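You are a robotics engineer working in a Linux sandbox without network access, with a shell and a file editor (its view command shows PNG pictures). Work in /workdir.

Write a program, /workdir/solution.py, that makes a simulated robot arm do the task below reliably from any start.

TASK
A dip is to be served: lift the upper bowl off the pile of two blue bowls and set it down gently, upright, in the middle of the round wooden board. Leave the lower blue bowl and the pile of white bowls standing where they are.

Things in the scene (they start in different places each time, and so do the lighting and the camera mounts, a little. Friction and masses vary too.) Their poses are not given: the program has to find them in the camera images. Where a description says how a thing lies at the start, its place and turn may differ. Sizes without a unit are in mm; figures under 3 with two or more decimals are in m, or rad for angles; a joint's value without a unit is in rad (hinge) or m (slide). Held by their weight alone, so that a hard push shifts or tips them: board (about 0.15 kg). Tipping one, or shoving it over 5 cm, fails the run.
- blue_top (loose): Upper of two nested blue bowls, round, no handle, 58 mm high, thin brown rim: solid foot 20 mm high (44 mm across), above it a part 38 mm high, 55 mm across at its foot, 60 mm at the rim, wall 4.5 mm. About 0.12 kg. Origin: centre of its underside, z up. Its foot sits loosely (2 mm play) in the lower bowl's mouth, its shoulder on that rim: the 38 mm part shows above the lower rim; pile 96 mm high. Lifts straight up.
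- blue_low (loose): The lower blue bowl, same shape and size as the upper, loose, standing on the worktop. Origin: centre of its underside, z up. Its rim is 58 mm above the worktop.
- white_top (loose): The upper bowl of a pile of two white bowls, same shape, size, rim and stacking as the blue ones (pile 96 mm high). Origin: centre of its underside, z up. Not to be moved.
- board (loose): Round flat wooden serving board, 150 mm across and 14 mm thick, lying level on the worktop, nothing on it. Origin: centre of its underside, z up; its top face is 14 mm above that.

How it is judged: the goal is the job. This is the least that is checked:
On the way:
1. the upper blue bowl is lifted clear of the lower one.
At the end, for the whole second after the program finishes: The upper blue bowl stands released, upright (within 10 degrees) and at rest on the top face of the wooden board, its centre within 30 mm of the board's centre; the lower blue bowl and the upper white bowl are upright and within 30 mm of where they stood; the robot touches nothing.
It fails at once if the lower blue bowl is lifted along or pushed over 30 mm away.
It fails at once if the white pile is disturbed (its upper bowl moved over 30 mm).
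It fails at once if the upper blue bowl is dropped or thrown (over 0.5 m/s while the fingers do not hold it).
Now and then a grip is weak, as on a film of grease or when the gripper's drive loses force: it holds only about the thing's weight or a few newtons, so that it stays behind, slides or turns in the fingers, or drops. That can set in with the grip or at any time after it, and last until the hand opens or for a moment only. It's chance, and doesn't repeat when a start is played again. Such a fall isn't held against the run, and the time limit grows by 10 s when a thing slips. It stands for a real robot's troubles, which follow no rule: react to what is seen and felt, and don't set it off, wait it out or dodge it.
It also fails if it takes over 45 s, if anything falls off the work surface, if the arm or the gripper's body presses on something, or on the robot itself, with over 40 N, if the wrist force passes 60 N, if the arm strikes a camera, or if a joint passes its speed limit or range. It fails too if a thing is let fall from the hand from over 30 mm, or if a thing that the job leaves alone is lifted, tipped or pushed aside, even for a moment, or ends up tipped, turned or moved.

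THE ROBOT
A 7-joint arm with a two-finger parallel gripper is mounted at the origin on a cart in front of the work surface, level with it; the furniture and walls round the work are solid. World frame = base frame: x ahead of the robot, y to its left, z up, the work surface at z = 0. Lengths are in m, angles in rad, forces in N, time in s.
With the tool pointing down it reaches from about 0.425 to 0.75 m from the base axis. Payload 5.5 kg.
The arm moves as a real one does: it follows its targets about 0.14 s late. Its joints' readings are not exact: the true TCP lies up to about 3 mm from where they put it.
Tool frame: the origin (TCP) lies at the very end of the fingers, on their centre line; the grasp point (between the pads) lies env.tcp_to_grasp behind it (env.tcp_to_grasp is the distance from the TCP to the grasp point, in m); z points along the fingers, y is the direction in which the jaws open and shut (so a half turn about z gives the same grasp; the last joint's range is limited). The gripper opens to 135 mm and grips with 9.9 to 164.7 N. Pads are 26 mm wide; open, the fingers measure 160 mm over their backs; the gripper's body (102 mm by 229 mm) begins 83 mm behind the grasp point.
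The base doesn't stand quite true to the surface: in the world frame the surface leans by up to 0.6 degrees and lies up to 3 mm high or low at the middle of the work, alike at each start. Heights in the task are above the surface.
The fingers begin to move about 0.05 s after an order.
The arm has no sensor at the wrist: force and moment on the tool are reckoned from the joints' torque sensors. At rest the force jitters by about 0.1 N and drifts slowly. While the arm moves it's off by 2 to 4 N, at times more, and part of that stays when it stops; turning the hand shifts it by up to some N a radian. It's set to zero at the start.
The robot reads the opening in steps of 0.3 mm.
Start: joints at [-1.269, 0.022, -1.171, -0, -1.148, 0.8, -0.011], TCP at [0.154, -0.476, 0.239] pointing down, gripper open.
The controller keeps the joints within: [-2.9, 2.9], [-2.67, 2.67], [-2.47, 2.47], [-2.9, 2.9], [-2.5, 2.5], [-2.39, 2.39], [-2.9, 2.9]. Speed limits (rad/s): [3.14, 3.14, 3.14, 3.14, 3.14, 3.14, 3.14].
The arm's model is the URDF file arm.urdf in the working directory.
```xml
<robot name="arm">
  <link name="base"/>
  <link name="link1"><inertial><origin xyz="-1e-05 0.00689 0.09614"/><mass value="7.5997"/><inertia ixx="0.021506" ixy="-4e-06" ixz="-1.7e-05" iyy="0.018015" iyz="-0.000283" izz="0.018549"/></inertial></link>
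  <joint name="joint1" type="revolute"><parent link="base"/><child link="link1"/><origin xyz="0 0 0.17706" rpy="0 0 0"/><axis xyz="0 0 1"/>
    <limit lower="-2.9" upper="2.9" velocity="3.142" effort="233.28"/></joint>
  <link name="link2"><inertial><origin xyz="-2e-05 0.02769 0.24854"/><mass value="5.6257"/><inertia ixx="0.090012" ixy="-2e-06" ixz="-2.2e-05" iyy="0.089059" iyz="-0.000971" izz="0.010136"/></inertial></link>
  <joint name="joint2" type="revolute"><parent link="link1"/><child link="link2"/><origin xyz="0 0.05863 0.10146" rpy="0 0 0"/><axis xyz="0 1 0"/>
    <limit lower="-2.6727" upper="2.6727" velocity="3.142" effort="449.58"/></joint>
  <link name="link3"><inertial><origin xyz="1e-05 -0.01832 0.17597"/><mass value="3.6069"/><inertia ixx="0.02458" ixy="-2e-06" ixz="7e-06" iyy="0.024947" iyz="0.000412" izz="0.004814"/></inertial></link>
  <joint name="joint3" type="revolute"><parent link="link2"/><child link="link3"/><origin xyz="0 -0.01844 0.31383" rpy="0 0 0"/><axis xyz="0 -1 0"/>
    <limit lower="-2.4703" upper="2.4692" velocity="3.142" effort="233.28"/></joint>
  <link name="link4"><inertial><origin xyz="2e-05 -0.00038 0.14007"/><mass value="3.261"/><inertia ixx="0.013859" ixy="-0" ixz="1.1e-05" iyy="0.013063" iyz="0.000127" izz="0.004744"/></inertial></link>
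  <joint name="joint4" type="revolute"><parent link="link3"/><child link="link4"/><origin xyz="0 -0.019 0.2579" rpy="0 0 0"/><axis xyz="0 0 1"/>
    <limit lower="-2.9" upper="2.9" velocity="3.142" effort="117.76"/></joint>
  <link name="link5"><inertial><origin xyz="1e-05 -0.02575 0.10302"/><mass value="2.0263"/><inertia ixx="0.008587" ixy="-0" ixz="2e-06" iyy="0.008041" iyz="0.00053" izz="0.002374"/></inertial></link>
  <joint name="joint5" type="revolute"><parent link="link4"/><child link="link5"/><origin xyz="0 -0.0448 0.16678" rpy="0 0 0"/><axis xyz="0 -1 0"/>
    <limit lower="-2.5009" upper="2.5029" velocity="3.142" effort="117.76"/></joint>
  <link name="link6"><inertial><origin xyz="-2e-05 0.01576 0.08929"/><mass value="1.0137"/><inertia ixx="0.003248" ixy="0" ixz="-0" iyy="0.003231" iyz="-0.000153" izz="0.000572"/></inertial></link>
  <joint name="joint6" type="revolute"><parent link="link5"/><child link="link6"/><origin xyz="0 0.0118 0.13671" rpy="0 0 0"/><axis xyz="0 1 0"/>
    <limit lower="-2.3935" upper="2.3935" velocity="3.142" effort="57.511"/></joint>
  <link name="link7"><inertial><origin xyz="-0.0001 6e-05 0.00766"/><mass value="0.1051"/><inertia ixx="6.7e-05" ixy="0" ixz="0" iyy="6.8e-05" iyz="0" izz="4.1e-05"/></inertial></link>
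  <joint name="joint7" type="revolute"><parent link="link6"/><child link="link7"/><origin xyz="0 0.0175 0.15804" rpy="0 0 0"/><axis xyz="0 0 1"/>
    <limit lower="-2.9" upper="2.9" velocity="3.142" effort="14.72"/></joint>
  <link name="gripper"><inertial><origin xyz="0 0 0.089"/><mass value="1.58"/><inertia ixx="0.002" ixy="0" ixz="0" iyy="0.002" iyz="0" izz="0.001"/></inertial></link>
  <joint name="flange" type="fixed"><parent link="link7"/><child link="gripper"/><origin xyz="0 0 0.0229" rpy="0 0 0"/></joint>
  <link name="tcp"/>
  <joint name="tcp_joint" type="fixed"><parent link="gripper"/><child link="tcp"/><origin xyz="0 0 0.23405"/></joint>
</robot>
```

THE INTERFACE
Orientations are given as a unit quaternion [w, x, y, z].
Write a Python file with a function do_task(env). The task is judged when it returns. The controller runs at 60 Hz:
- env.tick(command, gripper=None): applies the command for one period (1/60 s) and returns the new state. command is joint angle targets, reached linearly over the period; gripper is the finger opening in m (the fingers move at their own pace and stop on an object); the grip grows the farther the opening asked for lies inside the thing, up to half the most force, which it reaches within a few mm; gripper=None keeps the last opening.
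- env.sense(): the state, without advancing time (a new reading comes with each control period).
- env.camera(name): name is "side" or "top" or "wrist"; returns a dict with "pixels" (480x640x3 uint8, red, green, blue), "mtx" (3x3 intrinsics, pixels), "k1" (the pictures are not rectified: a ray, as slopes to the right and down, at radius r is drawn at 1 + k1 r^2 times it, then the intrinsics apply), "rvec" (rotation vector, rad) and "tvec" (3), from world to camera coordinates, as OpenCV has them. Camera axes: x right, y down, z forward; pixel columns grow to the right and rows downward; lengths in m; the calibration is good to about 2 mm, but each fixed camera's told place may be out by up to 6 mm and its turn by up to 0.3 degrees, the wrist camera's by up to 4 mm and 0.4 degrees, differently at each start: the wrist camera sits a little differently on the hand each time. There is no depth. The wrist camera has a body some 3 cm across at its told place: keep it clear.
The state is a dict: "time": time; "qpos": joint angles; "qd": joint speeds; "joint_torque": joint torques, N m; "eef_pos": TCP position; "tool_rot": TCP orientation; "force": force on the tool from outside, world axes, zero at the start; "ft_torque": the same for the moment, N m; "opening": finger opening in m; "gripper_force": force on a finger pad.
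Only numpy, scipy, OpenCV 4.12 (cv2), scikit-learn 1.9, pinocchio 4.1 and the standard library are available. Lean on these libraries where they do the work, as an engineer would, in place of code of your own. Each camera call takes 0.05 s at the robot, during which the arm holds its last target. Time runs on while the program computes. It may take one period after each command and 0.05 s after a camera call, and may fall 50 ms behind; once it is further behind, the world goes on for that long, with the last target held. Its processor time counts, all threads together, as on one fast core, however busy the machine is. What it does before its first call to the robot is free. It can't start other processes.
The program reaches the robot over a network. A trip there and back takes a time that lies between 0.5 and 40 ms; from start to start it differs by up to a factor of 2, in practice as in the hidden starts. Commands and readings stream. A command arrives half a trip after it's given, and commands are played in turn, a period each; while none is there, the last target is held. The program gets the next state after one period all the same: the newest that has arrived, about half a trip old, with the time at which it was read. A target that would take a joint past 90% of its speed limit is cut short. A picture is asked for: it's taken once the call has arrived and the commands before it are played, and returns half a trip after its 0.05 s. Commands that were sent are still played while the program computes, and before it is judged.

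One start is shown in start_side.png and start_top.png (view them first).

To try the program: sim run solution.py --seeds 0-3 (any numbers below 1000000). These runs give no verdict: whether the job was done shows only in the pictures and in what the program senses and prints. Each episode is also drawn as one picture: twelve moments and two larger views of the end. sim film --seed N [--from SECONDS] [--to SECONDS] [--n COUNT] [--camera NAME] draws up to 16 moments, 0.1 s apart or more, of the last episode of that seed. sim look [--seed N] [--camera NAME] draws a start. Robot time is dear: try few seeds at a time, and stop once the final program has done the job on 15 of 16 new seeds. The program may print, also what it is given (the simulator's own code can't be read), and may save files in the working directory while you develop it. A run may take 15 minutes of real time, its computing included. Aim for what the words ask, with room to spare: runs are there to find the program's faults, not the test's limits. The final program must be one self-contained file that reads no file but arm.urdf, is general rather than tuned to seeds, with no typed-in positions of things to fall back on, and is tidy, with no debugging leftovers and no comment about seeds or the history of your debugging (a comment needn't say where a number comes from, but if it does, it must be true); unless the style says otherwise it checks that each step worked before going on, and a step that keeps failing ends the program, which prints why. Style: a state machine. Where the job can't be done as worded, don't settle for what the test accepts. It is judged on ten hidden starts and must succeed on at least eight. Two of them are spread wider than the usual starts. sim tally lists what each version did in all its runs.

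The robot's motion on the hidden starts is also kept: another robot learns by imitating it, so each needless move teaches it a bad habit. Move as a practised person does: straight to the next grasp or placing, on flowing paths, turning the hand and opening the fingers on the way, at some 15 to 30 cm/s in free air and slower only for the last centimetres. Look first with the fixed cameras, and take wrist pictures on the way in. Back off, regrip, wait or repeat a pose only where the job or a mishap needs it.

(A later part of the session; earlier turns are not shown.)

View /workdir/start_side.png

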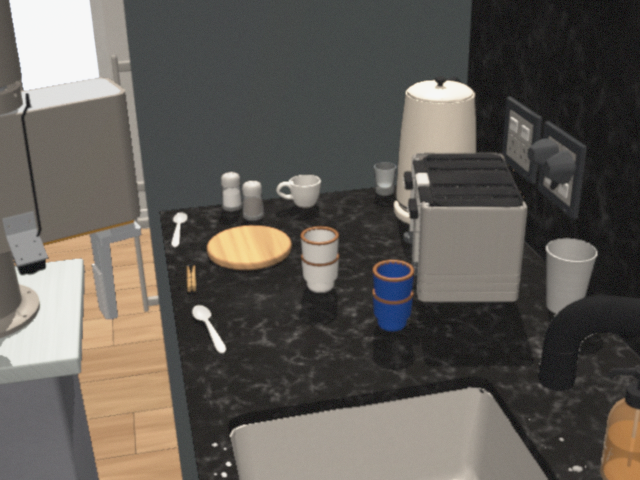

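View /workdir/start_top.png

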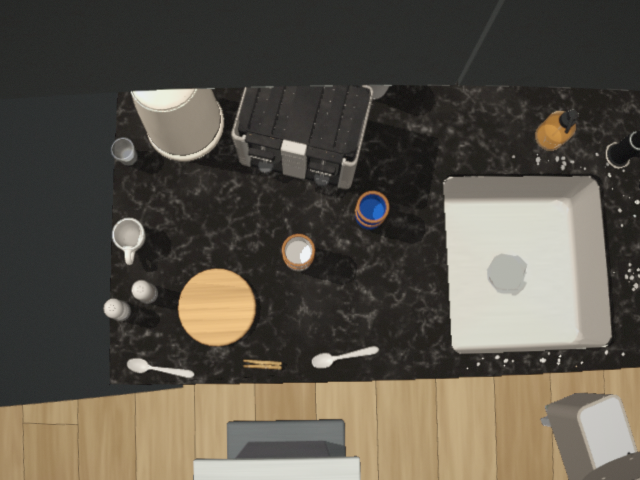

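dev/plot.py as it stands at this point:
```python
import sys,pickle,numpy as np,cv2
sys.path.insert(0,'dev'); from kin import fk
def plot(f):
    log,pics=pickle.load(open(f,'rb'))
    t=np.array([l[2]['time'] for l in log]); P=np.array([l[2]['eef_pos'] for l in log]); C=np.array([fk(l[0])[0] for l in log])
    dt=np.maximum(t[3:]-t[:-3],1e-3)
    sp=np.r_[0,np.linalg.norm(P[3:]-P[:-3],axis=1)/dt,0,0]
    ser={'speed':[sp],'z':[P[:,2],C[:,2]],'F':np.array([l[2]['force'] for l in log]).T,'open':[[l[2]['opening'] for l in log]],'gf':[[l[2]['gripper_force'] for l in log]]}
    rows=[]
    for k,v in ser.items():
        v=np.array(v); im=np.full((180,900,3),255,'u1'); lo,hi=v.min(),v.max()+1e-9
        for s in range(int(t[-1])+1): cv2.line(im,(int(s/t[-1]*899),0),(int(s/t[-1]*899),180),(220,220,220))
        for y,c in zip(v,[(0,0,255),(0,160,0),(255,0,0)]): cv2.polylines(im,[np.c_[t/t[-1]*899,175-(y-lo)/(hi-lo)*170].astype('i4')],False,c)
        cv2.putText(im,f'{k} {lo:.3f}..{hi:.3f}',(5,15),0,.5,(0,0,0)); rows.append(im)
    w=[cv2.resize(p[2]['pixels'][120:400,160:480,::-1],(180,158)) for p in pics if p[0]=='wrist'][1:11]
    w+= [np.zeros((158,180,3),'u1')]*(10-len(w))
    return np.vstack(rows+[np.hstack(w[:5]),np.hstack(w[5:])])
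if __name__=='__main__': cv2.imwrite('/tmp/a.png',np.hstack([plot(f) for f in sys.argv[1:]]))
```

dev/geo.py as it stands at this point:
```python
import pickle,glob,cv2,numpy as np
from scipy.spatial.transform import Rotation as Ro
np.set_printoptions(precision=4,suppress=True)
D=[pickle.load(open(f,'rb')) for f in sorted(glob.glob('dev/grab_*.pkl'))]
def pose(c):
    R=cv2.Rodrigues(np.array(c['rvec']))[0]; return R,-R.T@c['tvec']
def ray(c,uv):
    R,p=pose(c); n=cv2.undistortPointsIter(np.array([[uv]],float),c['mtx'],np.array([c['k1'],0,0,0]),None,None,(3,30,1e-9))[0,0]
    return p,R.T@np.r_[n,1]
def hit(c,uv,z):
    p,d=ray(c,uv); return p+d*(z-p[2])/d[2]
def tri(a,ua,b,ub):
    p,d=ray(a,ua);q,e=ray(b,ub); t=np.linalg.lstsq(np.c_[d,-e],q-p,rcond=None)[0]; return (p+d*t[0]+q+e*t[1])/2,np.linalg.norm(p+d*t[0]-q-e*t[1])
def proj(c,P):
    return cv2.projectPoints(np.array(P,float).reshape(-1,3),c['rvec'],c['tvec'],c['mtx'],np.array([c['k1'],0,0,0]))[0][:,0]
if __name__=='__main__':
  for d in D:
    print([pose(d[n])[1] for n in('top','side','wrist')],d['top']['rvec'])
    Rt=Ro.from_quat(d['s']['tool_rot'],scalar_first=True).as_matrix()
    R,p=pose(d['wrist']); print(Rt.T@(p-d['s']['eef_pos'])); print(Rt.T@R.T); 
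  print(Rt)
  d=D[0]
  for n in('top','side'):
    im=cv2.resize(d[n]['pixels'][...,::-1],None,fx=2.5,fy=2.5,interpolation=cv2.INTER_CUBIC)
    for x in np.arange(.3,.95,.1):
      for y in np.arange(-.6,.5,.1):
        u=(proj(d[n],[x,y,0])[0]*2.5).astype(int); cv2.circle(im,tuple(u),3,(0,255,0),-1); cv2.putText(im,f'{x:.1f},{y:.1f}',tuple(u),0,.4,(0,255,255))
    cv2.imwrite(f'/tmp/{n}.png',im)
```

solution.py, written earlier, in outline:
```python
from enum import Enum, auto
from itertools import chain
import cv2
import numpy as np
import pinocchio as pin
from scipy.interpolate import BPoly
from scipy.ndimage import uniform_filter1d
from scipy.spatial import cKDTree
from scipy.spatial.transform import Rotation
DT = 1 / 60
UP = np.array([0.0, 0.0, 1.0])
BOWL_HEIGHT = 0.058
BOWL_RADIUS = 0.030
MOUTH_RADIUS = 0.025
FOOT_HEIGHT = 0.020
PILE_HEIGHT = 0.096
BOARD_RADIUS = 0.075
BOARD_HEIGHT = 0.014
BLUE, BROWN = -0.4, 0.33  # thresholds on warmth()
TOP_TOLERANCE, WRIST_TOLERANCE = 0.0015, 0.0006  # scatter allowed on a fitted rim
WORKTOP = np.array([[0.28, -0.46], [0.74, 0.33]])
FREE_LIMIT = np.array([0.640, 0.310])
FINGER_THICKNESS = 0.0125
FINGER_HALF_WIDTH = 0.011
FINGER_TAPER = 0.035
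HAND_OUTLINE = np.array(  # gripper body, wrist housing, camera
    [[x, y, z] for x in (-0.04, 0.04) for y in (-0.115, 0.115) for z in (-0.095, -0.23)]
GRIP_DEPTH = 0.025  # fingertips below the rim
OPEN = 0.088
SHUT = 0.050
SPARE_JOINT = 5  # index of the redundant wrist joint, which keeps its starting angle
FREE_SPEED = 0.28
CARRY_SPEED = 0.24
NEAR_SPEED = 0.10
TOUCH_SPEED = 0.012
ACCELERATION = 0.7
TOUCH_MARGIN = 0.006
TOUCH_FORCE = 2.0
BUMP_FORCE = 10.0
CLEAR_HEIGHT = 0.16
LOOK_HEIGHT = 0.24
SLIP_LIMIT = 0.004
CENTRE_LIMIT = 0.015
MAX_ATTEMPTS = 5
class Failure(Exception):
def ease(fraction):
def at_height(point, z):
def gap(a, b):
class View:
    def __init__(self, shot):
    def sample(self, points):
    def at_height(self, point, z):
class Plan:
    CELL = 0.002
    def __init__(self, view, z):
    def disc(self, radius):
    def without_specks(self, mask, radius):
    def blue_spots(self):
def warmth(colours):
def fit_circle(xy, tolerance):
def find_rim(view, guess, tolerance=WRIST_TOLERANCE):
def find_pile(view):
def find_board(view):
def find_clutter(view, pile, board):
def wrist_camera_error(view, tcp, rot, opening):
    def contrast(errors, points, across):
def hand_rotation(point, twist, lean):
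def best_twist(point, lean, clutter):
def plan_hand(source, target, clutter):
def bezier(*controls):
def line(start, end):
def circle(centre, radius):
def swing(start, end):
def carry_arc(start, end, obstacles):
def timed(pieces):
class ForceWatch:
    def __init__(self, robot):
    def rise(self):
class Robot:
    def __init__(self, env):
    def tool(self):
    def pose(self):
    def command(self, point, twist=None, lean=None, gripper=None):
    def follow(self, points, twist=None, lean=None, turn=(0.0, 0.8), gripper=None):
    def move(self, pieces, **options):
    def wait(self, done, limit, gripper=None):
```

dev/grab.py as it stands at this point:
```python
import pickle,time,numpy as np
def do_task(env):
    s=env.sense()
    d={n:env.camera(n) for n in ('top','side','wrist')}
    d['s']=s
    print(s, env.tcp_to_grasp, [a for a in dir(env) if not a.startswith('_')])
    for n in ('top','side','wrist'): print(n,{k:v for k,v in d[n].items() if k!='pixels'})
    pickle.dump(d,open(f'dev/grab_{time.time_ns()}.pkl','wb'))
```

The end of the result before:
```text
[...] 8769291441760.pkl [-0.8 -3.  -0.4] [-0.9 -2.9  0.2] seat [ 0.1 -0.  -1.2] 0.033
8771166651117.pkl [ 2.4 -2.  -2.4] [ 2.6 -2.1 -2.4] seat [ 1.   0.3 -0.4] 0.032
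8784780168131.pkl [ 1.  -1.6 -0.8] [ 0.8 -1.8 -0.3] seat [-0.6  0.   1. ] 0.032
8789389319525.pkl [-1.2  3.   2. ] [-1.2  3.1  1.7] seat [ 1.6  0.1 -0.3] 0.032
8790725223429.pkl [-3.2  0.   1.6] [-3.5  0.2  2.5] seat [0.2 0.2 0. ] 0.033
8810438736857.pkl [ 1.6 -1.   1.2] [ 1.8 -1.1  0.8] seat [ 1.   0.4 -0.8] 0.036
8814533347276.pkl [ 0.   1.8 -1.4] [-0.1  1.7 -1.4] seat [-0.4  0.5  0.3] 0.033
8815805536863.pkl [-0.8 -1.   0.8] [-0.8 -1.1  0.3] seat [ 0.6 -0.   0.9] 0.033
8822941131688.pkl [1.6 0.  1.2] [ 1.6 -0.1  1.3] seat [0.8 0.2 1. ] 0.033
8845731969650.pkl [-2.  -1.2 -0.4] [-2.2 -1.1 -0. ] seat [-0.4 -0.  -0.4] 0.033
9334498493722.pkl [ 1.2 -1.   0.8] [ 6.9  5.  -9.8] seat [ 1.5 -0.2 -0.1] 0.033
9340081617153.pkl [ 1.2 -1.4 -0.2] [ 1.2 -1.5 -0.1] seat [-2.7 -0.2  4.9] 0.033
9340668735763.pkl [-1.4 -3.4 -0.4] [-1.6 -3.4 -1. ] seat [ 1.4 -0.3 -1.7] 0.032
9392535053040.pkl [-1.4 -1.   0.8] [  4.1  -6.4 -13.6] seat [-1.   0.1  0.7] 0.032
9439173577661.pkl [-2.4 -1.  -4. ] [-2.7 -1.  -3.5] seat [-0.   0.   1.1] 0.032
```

```bash
cd /workdir; python dev/plot.py dev/log_9340081617153.pkl dev/log_9392535053040.pkl; python - <<'E'
import sys,pickle,glob,time,numpy as np
sys.path[:0]=['dev','.']
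import solution as S
from scipy.spatial.transform import Rotation as Ro
np.set_printoptions(precision=1,suppress=True,linewidth=200)
log,pics=pickle.load(open('dev/log_9340081617153.pkl','rb'))
s=log[0][2]; v=S.View(pics[1][2]); R=Ro.from_quat(s['tool_rot'],scalar_first=True).as_matrix()
e=S.wrist_camera_error(v,s['eef_pos'],R,s['opening']); cr=v.rot@R; cp=R.T@(v.eye-s['eef_pos'])
T=S.View(pics[0][2]); p=S.find_pile(T); b=S.find_board(T); print(p*1e3,b*1e3,np.degrees(S.plan_hand(p,b+.058*S.UP,S.cKDTree(S.find_clutter(T,p,b)))))
for i in range(2,7):
    w=S.View(pics[i][2]); r=w.rot.T@cr; h=w.eye-r@(cp+.025*S.UP); w.eye=w.eye+r@e
    print(h*1e3,np.array(S.find_rim(w,p if i==2 else b+.058*S.UP if i==6 else h)).ravel()*1e3)
for q,g,s in log:
    if 6.5<s['time']<6.85: print(round(s['time'],2),s['eef_pos']*1e3,s['force'])
E
```

View /tmp/a.png

```text
[ 610.1 -302.9   96. ] [623.5  29.1  14. ] [20. -5. 20.]
[ 604.4 -308.5  202.6] [ 611.2 -306.9   96.   611.5 -307.    95.5]
[ 611.3 -307.1   96.4] [ 611.4 -307.2   96.4  615.5 -307.8   92.7]
[ 609.7 -303.5  108. ] [ 609.8 -303.6  108.   614.4 -304.2  103.8]
[623.3 -18.4 130.2] [623.3 -18.4 130.2 627.4 -19.  126.5]
[623.7  23.6 153.4] [625.8  24.5  72.  625.9  24.5  71.9]
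6.52 [633.2  24.5  51.2] [-1.5 -2.9 -0.7]
6.53 [633.2  24.5  51. ] [-1.5 -2.7 -0.4]
6.55 [633.2  24.5  50.8] [-1.3 -2.7 -0.4]
6.57 [633.2  24.5  50.6] [-1.5 -2.7 -0.4]
6.58 [633.2  24.5  50.4] [-1.3 -2.6 -0.5]
6.6 [633.2  24.5  50.2] [-1.3 -2.7 -0.3]
6.62 [633.2  24.5  49.9] [-1.2 -2.6 -0.6]
6.63 [633.1  24.5  49.7] [-1.3 -2.6 -0.3]
6.65 [633.1  24.5  49.5] [-1.3 -2.4 -0.1]
6.67 [633.2  24.5  49.4] [-5.3 -2.3  8.8]
6.68 [633.4  24.5  49.4] [-3.1 -2.3  6.7]
6.7 [633.6  24.6  49.4] [-2.1 -2.4  4.9]
6.72 [633.7  24.5  49.4] [-3.1 -2.3  6.6]
6.73 [633.9  24.6  49.4] [-2.9 -2.5  7.1]
6.75 [634.   24.6  49.4] [-1.4 -2.3  2.3]
6.77 [633.9  24.5  49.4] [-1.9 -2.2  0.9]
6.78 [633.9  24.5  49.4] [-1.5 -2.4  0.5]
6.8 [633.9  24.5  49.4] [-1.7 -2.3  0.9]
6.82 [634.   24.5  49.4] [-1.4 -2.2  1. ]
6.83 [633.9  24.5  49.4] [-1.7 -2.3  0.6]
```

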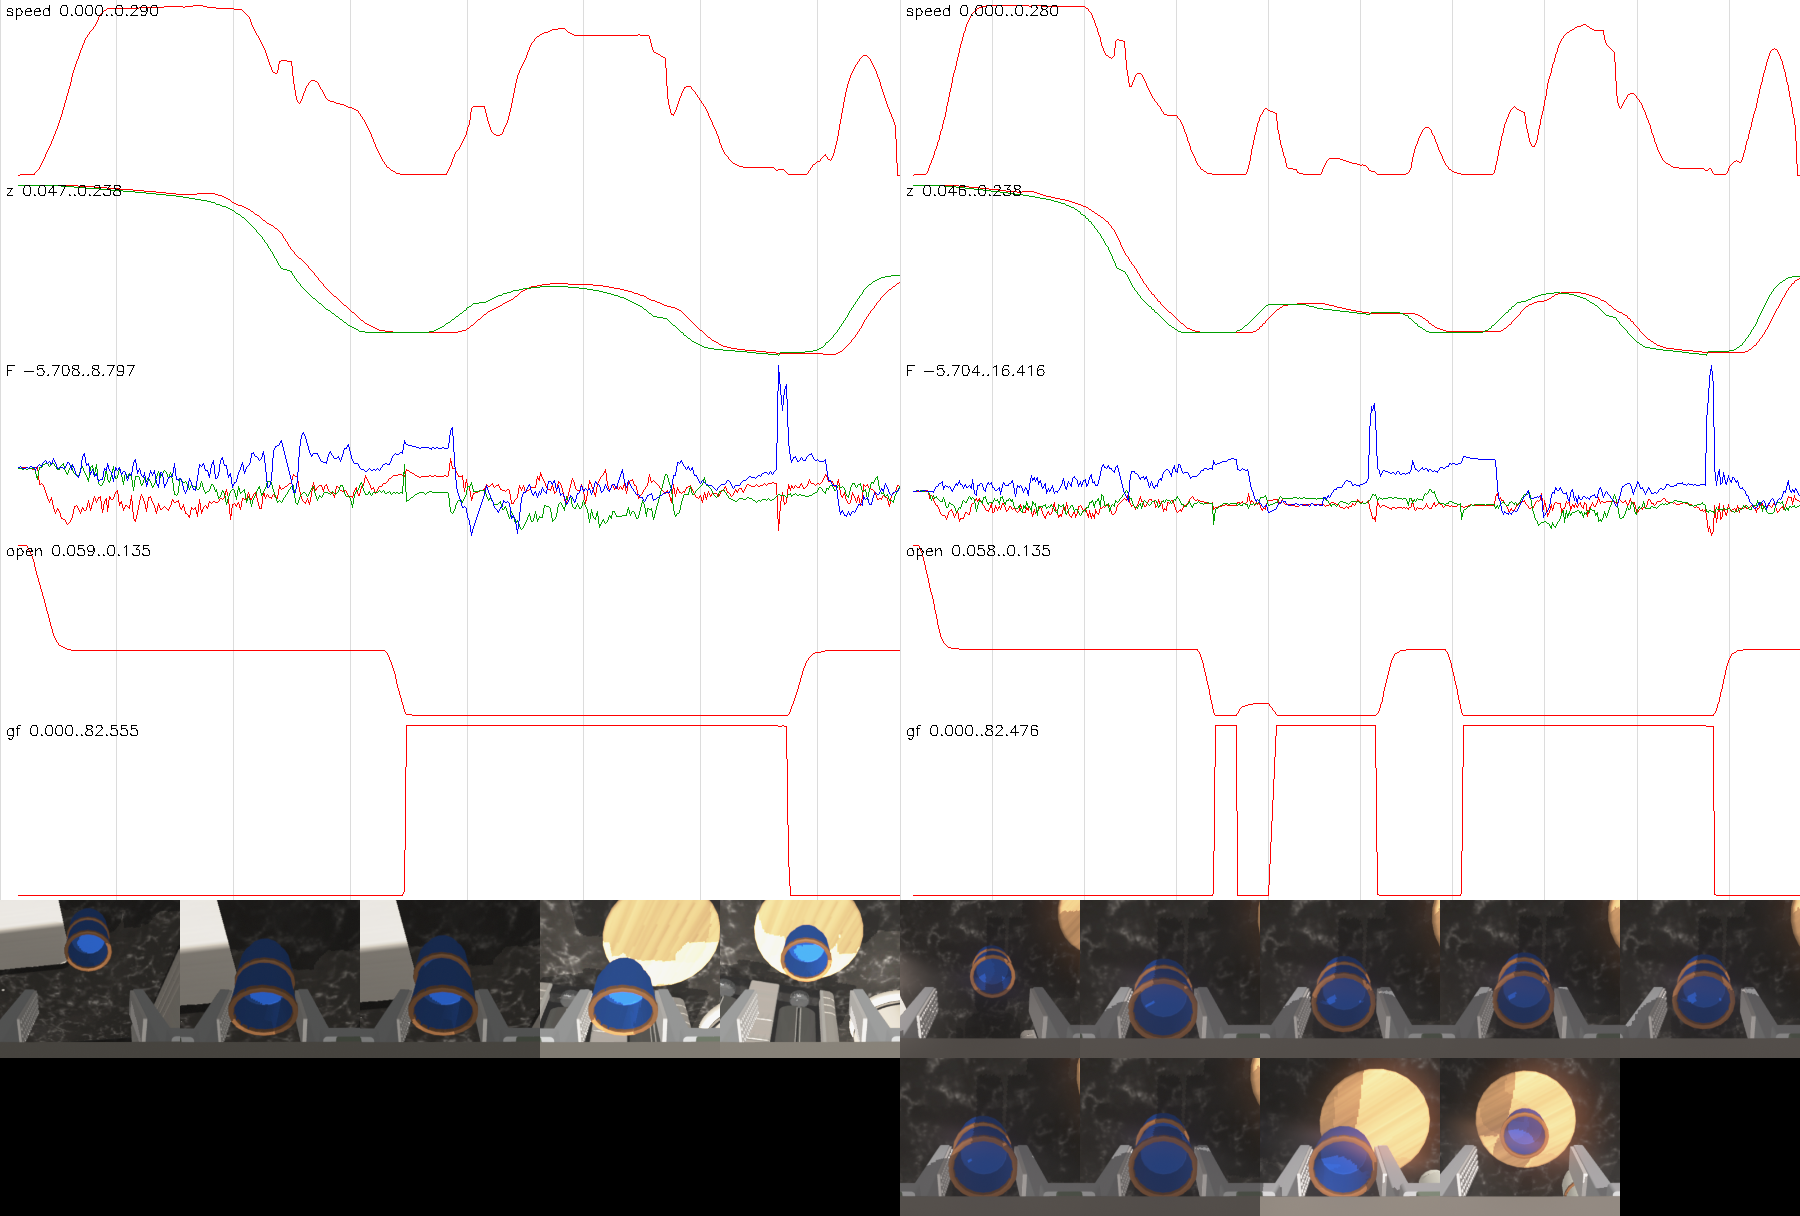

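```bash
cd /workdir; python -m pyflakes solution.py 2>/dev/null; awk 'length>118' solution.py; sim run solution.py --seeds 500-515 > dev/final.txt; grep -vE '  (LOOK|REACH|GRASP|LIFT|CARRY|SET_DOWN|RELEASE)$|drawn|printed' dev/final.txt | sed 's/(forces.*)://'; python - <<'E'
import cv2,glob,numpy as np
t=[]
for s in range(500,516):
    im=cv2.imread(glob.glob(f'pics/film_*_{s}.png')[0])
    a=np.hstack([im[:225,:300],im[450:675,900:],cv2.resize(im[675:,:600],(300,225))]); cv2.putText(a,str(s),(240,20),0,.7,(0,255,0),2); t.append(a)
cv2.imwrite('/tmp/a.png',np.hstack([np.vstack(t[:8]),np.vstack(t[8:])]))
E
```

View /tmp/a.png

```text
seed 500: ran (8.22 s, 0.16 s of it while the program computed)
  peaks  {'wrist_N': 12.26, 'joint_speed': 0.19}
    The bowl stands on the board, 1 mm from its middle.
seed 501: stopped at 3.68 s: the arm or the gripper's body pressed on something with over 40 N (gripper body/arm wrist3 on end_panel_c0) (3.68 s)
  peaks  {'wrist_N': 43.02, 'joint_speed': 0.22}
seed 502: ran (8.72 s)
  peaks  {'wrist_N': 13.65, 'joint_speed': 0.25}
    The bowl stands on the board, 1 mm from its middle.
seed 503: ran (8.93 s)
  peaks  {'wrist_N': 12.59, 'joint_speed': 0.26}
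    The bowl stands on the board, 1 mm from its middle.
seed 504: ran (8.33 s)
  peaks  {'wrist_N': 12.8, 'joint_speed': 0.19}
    The bowl stands on the board, 1 mm from its middle.
seed 505: ran (9.32 s)
  peaks  {'wrist_N': 12.87, 'joint_speed': 0.21}
    The bowl stands on the board, 1 mm from its middle.
seed 506: ran (9.25 s)
  peaks  {'wrist_N': 8.53, 'joint_speed': 0.19}
    The bowl stands on the board, 3 mm from its middle.
seed 507: ran (8.47 s)
  peaks  {'wrist_N': 12.94, 'joint_speed': 0.18}
    The bowl stands on the board, 1 mm from its middle.
seed 508: ran (8.98 s)
  peaks  {'wrist_N': 13.07, 'joint_speed': 0.2}
    The bowl stands on the board, 1 mm from its middle.
seed 509: ran (8.5 s)
  peaks  {'wrist_N': 12.1, 'joint_speed': 0.19}
    The bowl stands on the board, 1 mm from its middle.
seed 510: ran (8.21 s)
  peaks  {'wrist_N': 12.32, 'joint_speed': 0.23}
    The bowl stands on the board, 1 mm from its middle.
seed 511: ran (8.77 s)
  peaks  {'wrist_N': 13.44, 'joint_speed': 0.21}
    The bowl stands on the board, 1 mm from its middle.
seed 512: ran (9.56 s)
  peaks  {'wrist_N': 11.23, 'joint_speed': 0.2}
    The bowl stands on the board, 1 mm from its middle.
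seed 513: ran (9.93 s)
  peaks  {'wrist_N': 15.06, 'joint_speed': 0.21}
    The bowl stands on the board, 1 mm from its middle.
seed 514: ran (8.91 s, 0.06 s of it while the program computed)
  peaks  {'wrist_N': 7.53, 'joint_speed': 0.25}
    The bowl stands on the board, 2 mm from its middle.
seed 515: ran (8.33 s)
  peaks  {'wrist_N': 11.13, 'joint_speed': 0.19}
    The bowl stands on the board, 1 mm from its middle.
16 run
```

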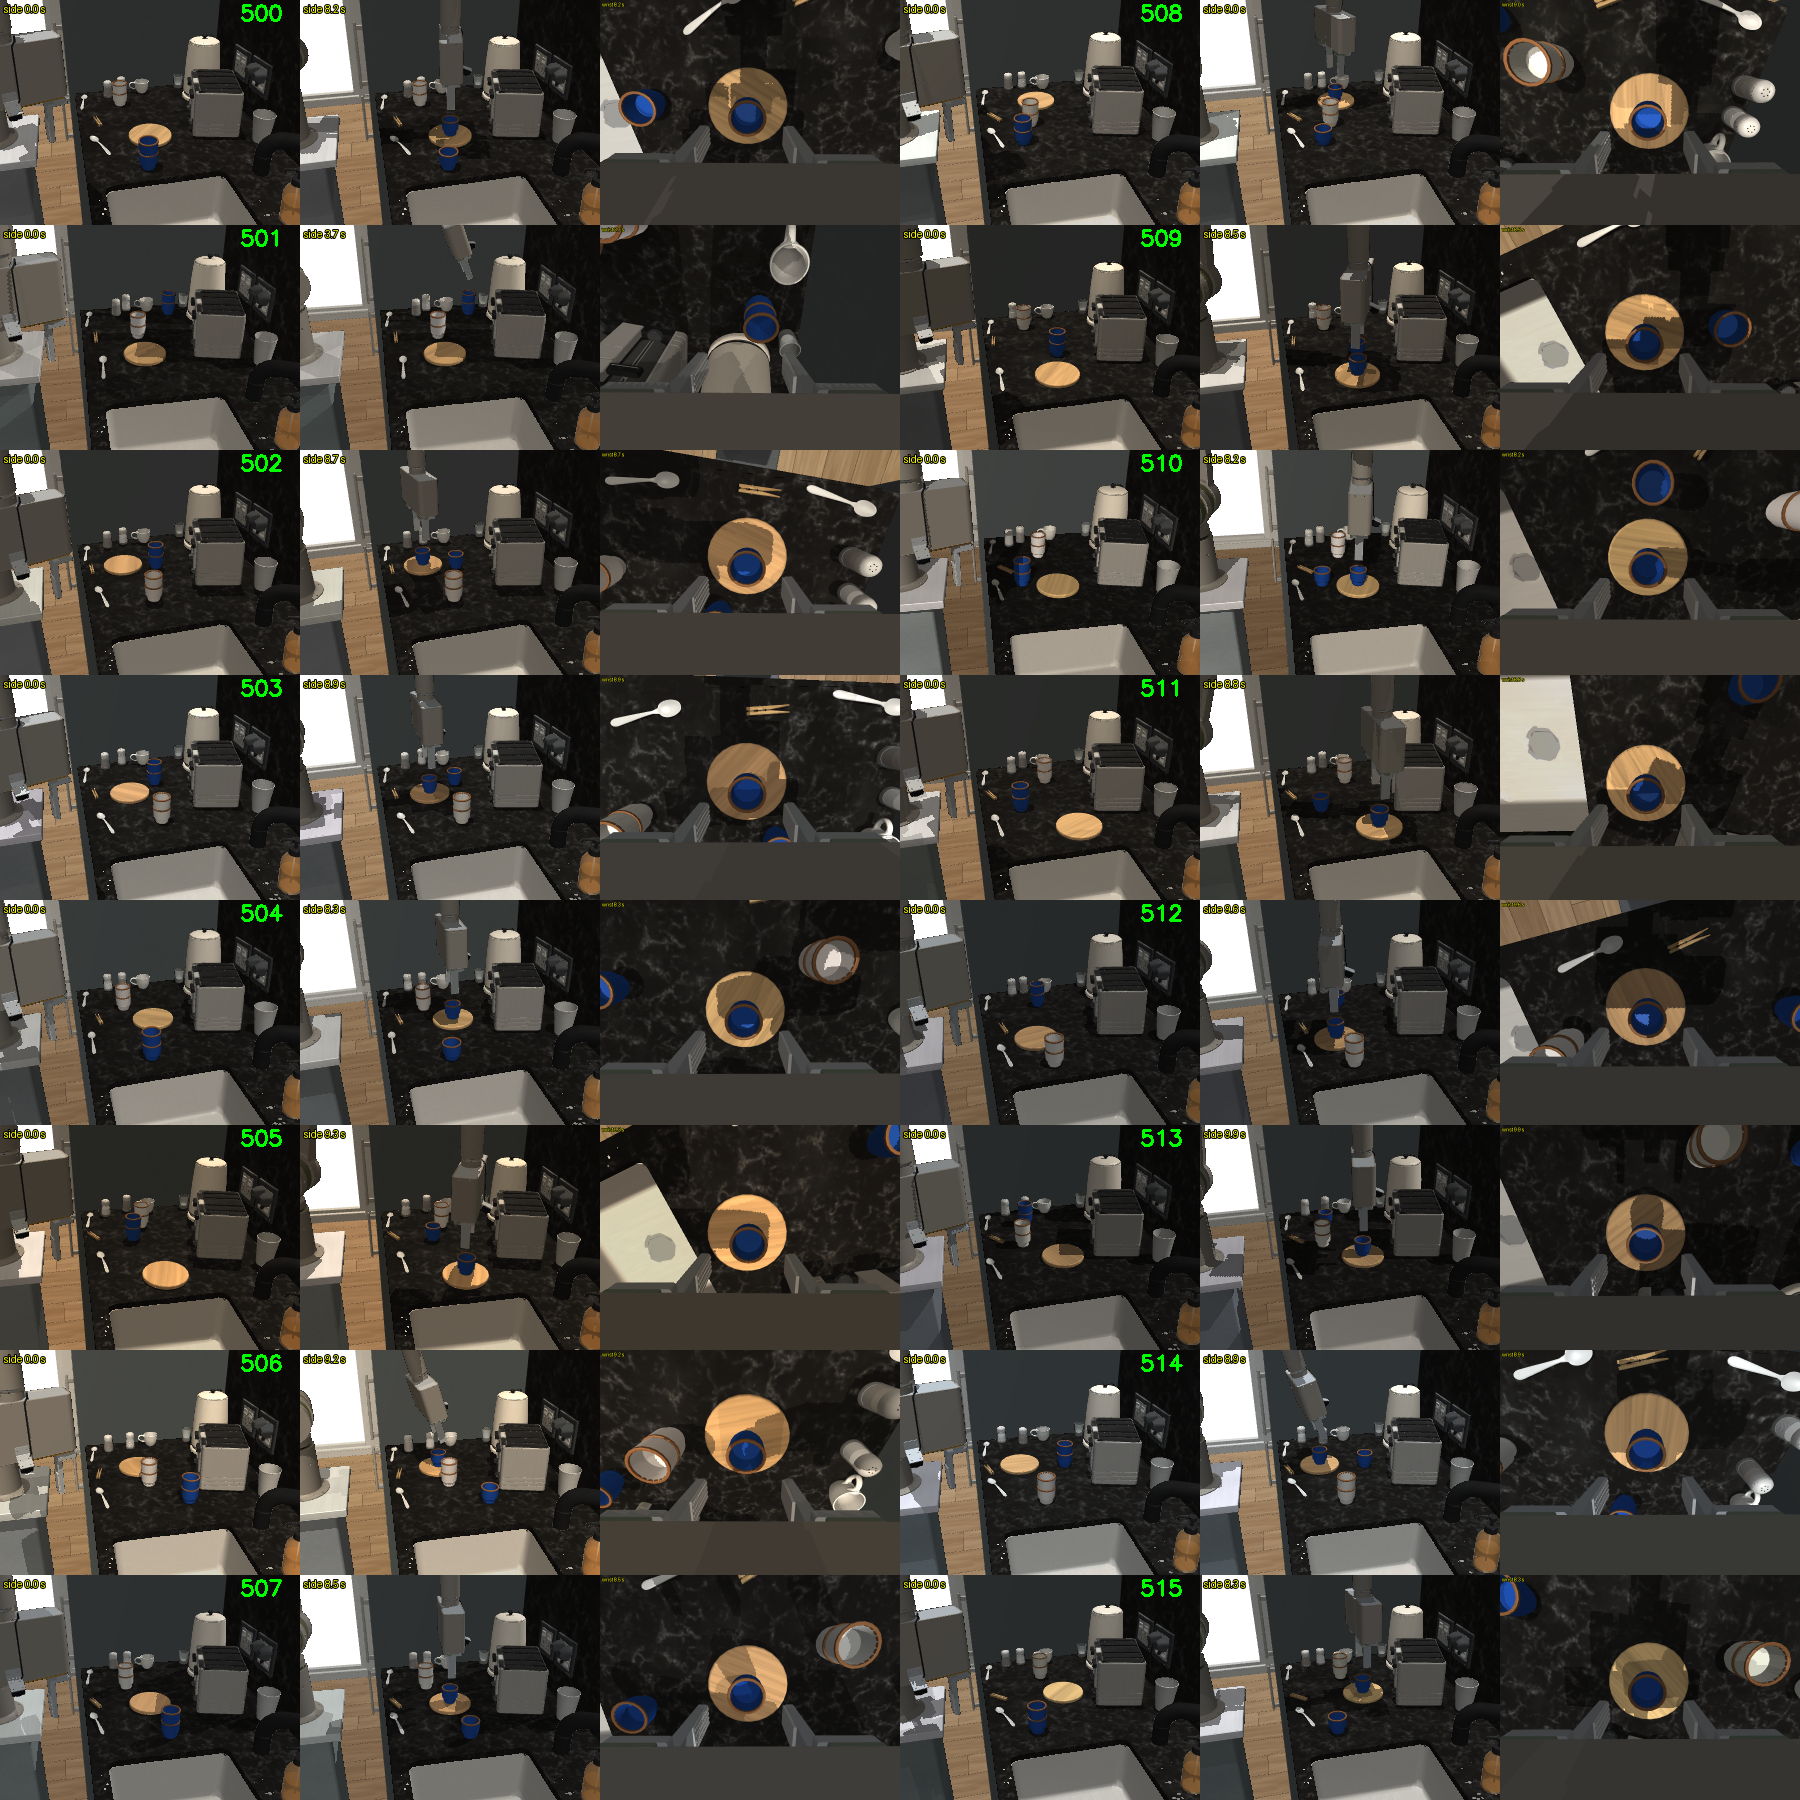

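```bash
cd /workdir; cp solution.py dev/v16.py; rm dev/grab_tmp* 2>/dev/null; sed 's/dev\/grab_{time.time_ns()}/dev\/corner/' dev/grab.py | grep -v print > dev/g2.py; sim run dev/g2.py --seeds 501 | head -1; python - <<'E'
import sys; sys.path[:0]=['dev','.']
from geo import *
import solution as S
d=pickle.load(open('dev/corner.pkl','rb')); v=S.View(d['top']); p=S.find_pile(v); b=S.find_board(v); c=S.cKDTree(S.find_clutter(v,p,b))
print(p,b,np.degrees(S.plan_hand(p,b+.058*S.UP,c)))
for lean in (20,25,30,35,40):
  for tw in (0,10,20,30,40):
    R=S.hand_rotation(p,np.radians(tw),np.radians(lean)); o=p+(S.HAND_OUTLINE+.025*S.UP)@R.T
    print(lean,tw,o[o[:,0].argmax()],o[:,1].max().round(3))
im=cv2.resize(d['top']['pixels'][60:330,60:420,::-1],None,fx=4,fy=4,interpolation=cv2.INTER_CUBIC)
for x in np.arange(.55,.8,.05):
  for y in np.arange(-.2,.35,.05):
    u=((proj(d['top'],[x,y,.16])[0]-60)*4).astype(int); cv2.circle(im,tuple(u),3,(0,255,0),-1); cv2.putText(im,f'{x:.2f},{y:.2f}',tuple(u),0,.4,(0,255,255))
cv2.imwrite('/tmp/a.png',im)
E
```

View /tmp/a.png

```text
seed 501: ran (1.5 s)
[0.6611 0.2305 0.096 ] [ 0.4973 -0.0931  0.014 ] [-20.   0.  20.]
20 0 [0.7118 0.1264 0.1755] 0.344
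20 10 [0.7291 0.1368 0.1755] 0.338
20 20 [0.7443 0.15   0.1755] 0.328
20 30 [0.757  0.1657 0.1755] 0.316
20 40 [0.7668 0.1833 0.1755] 0.301
25 0 [0.7052 0.1241 0.1763] 0.341
25 10 [0.723  0.1334 0.1763] 0.334
25 20 [0.7389 0.1456 0.1763] 0.324
25 30 [0.7525 0.1604 0.1763] 0.311
25 40 [0.7633 0.1774 0.1763] 0.295
30 0 [0.6986 0.1218 0.1766] 0.339
30 10 [0.7169 0.1299 0.1766] 0.331
30 20 [0.7335 0.1412 0.1766] 0.319
30 30 [0.7479 0.1551 0.1766] 0.305
30 40 [0.7597 0.1713 0.1766] 0.289
35 0 [0.6919 0.1195 0.1763] 0.337
35 10 [0.7107 0.1265 0.1763] 0.327
35 20 [0.728  0.1367 0.1763] 0.315
35 30 [0.7433 0.1498 0.1763] 0.3
35 40 [0.7561 0.1653 0.1763] 0.283
40 0 [0.6854 0.1172 0.1753] 0.334
40 10 [0.7047 0.1231 0.1753] 0.324
40 20 [0.7226 0.1323 0.1753] 0.31
40 30 [0.7388 0.1445 0.1753] 0.295
40 40 [0.7525 0.1593 0.1753] 0.277
```

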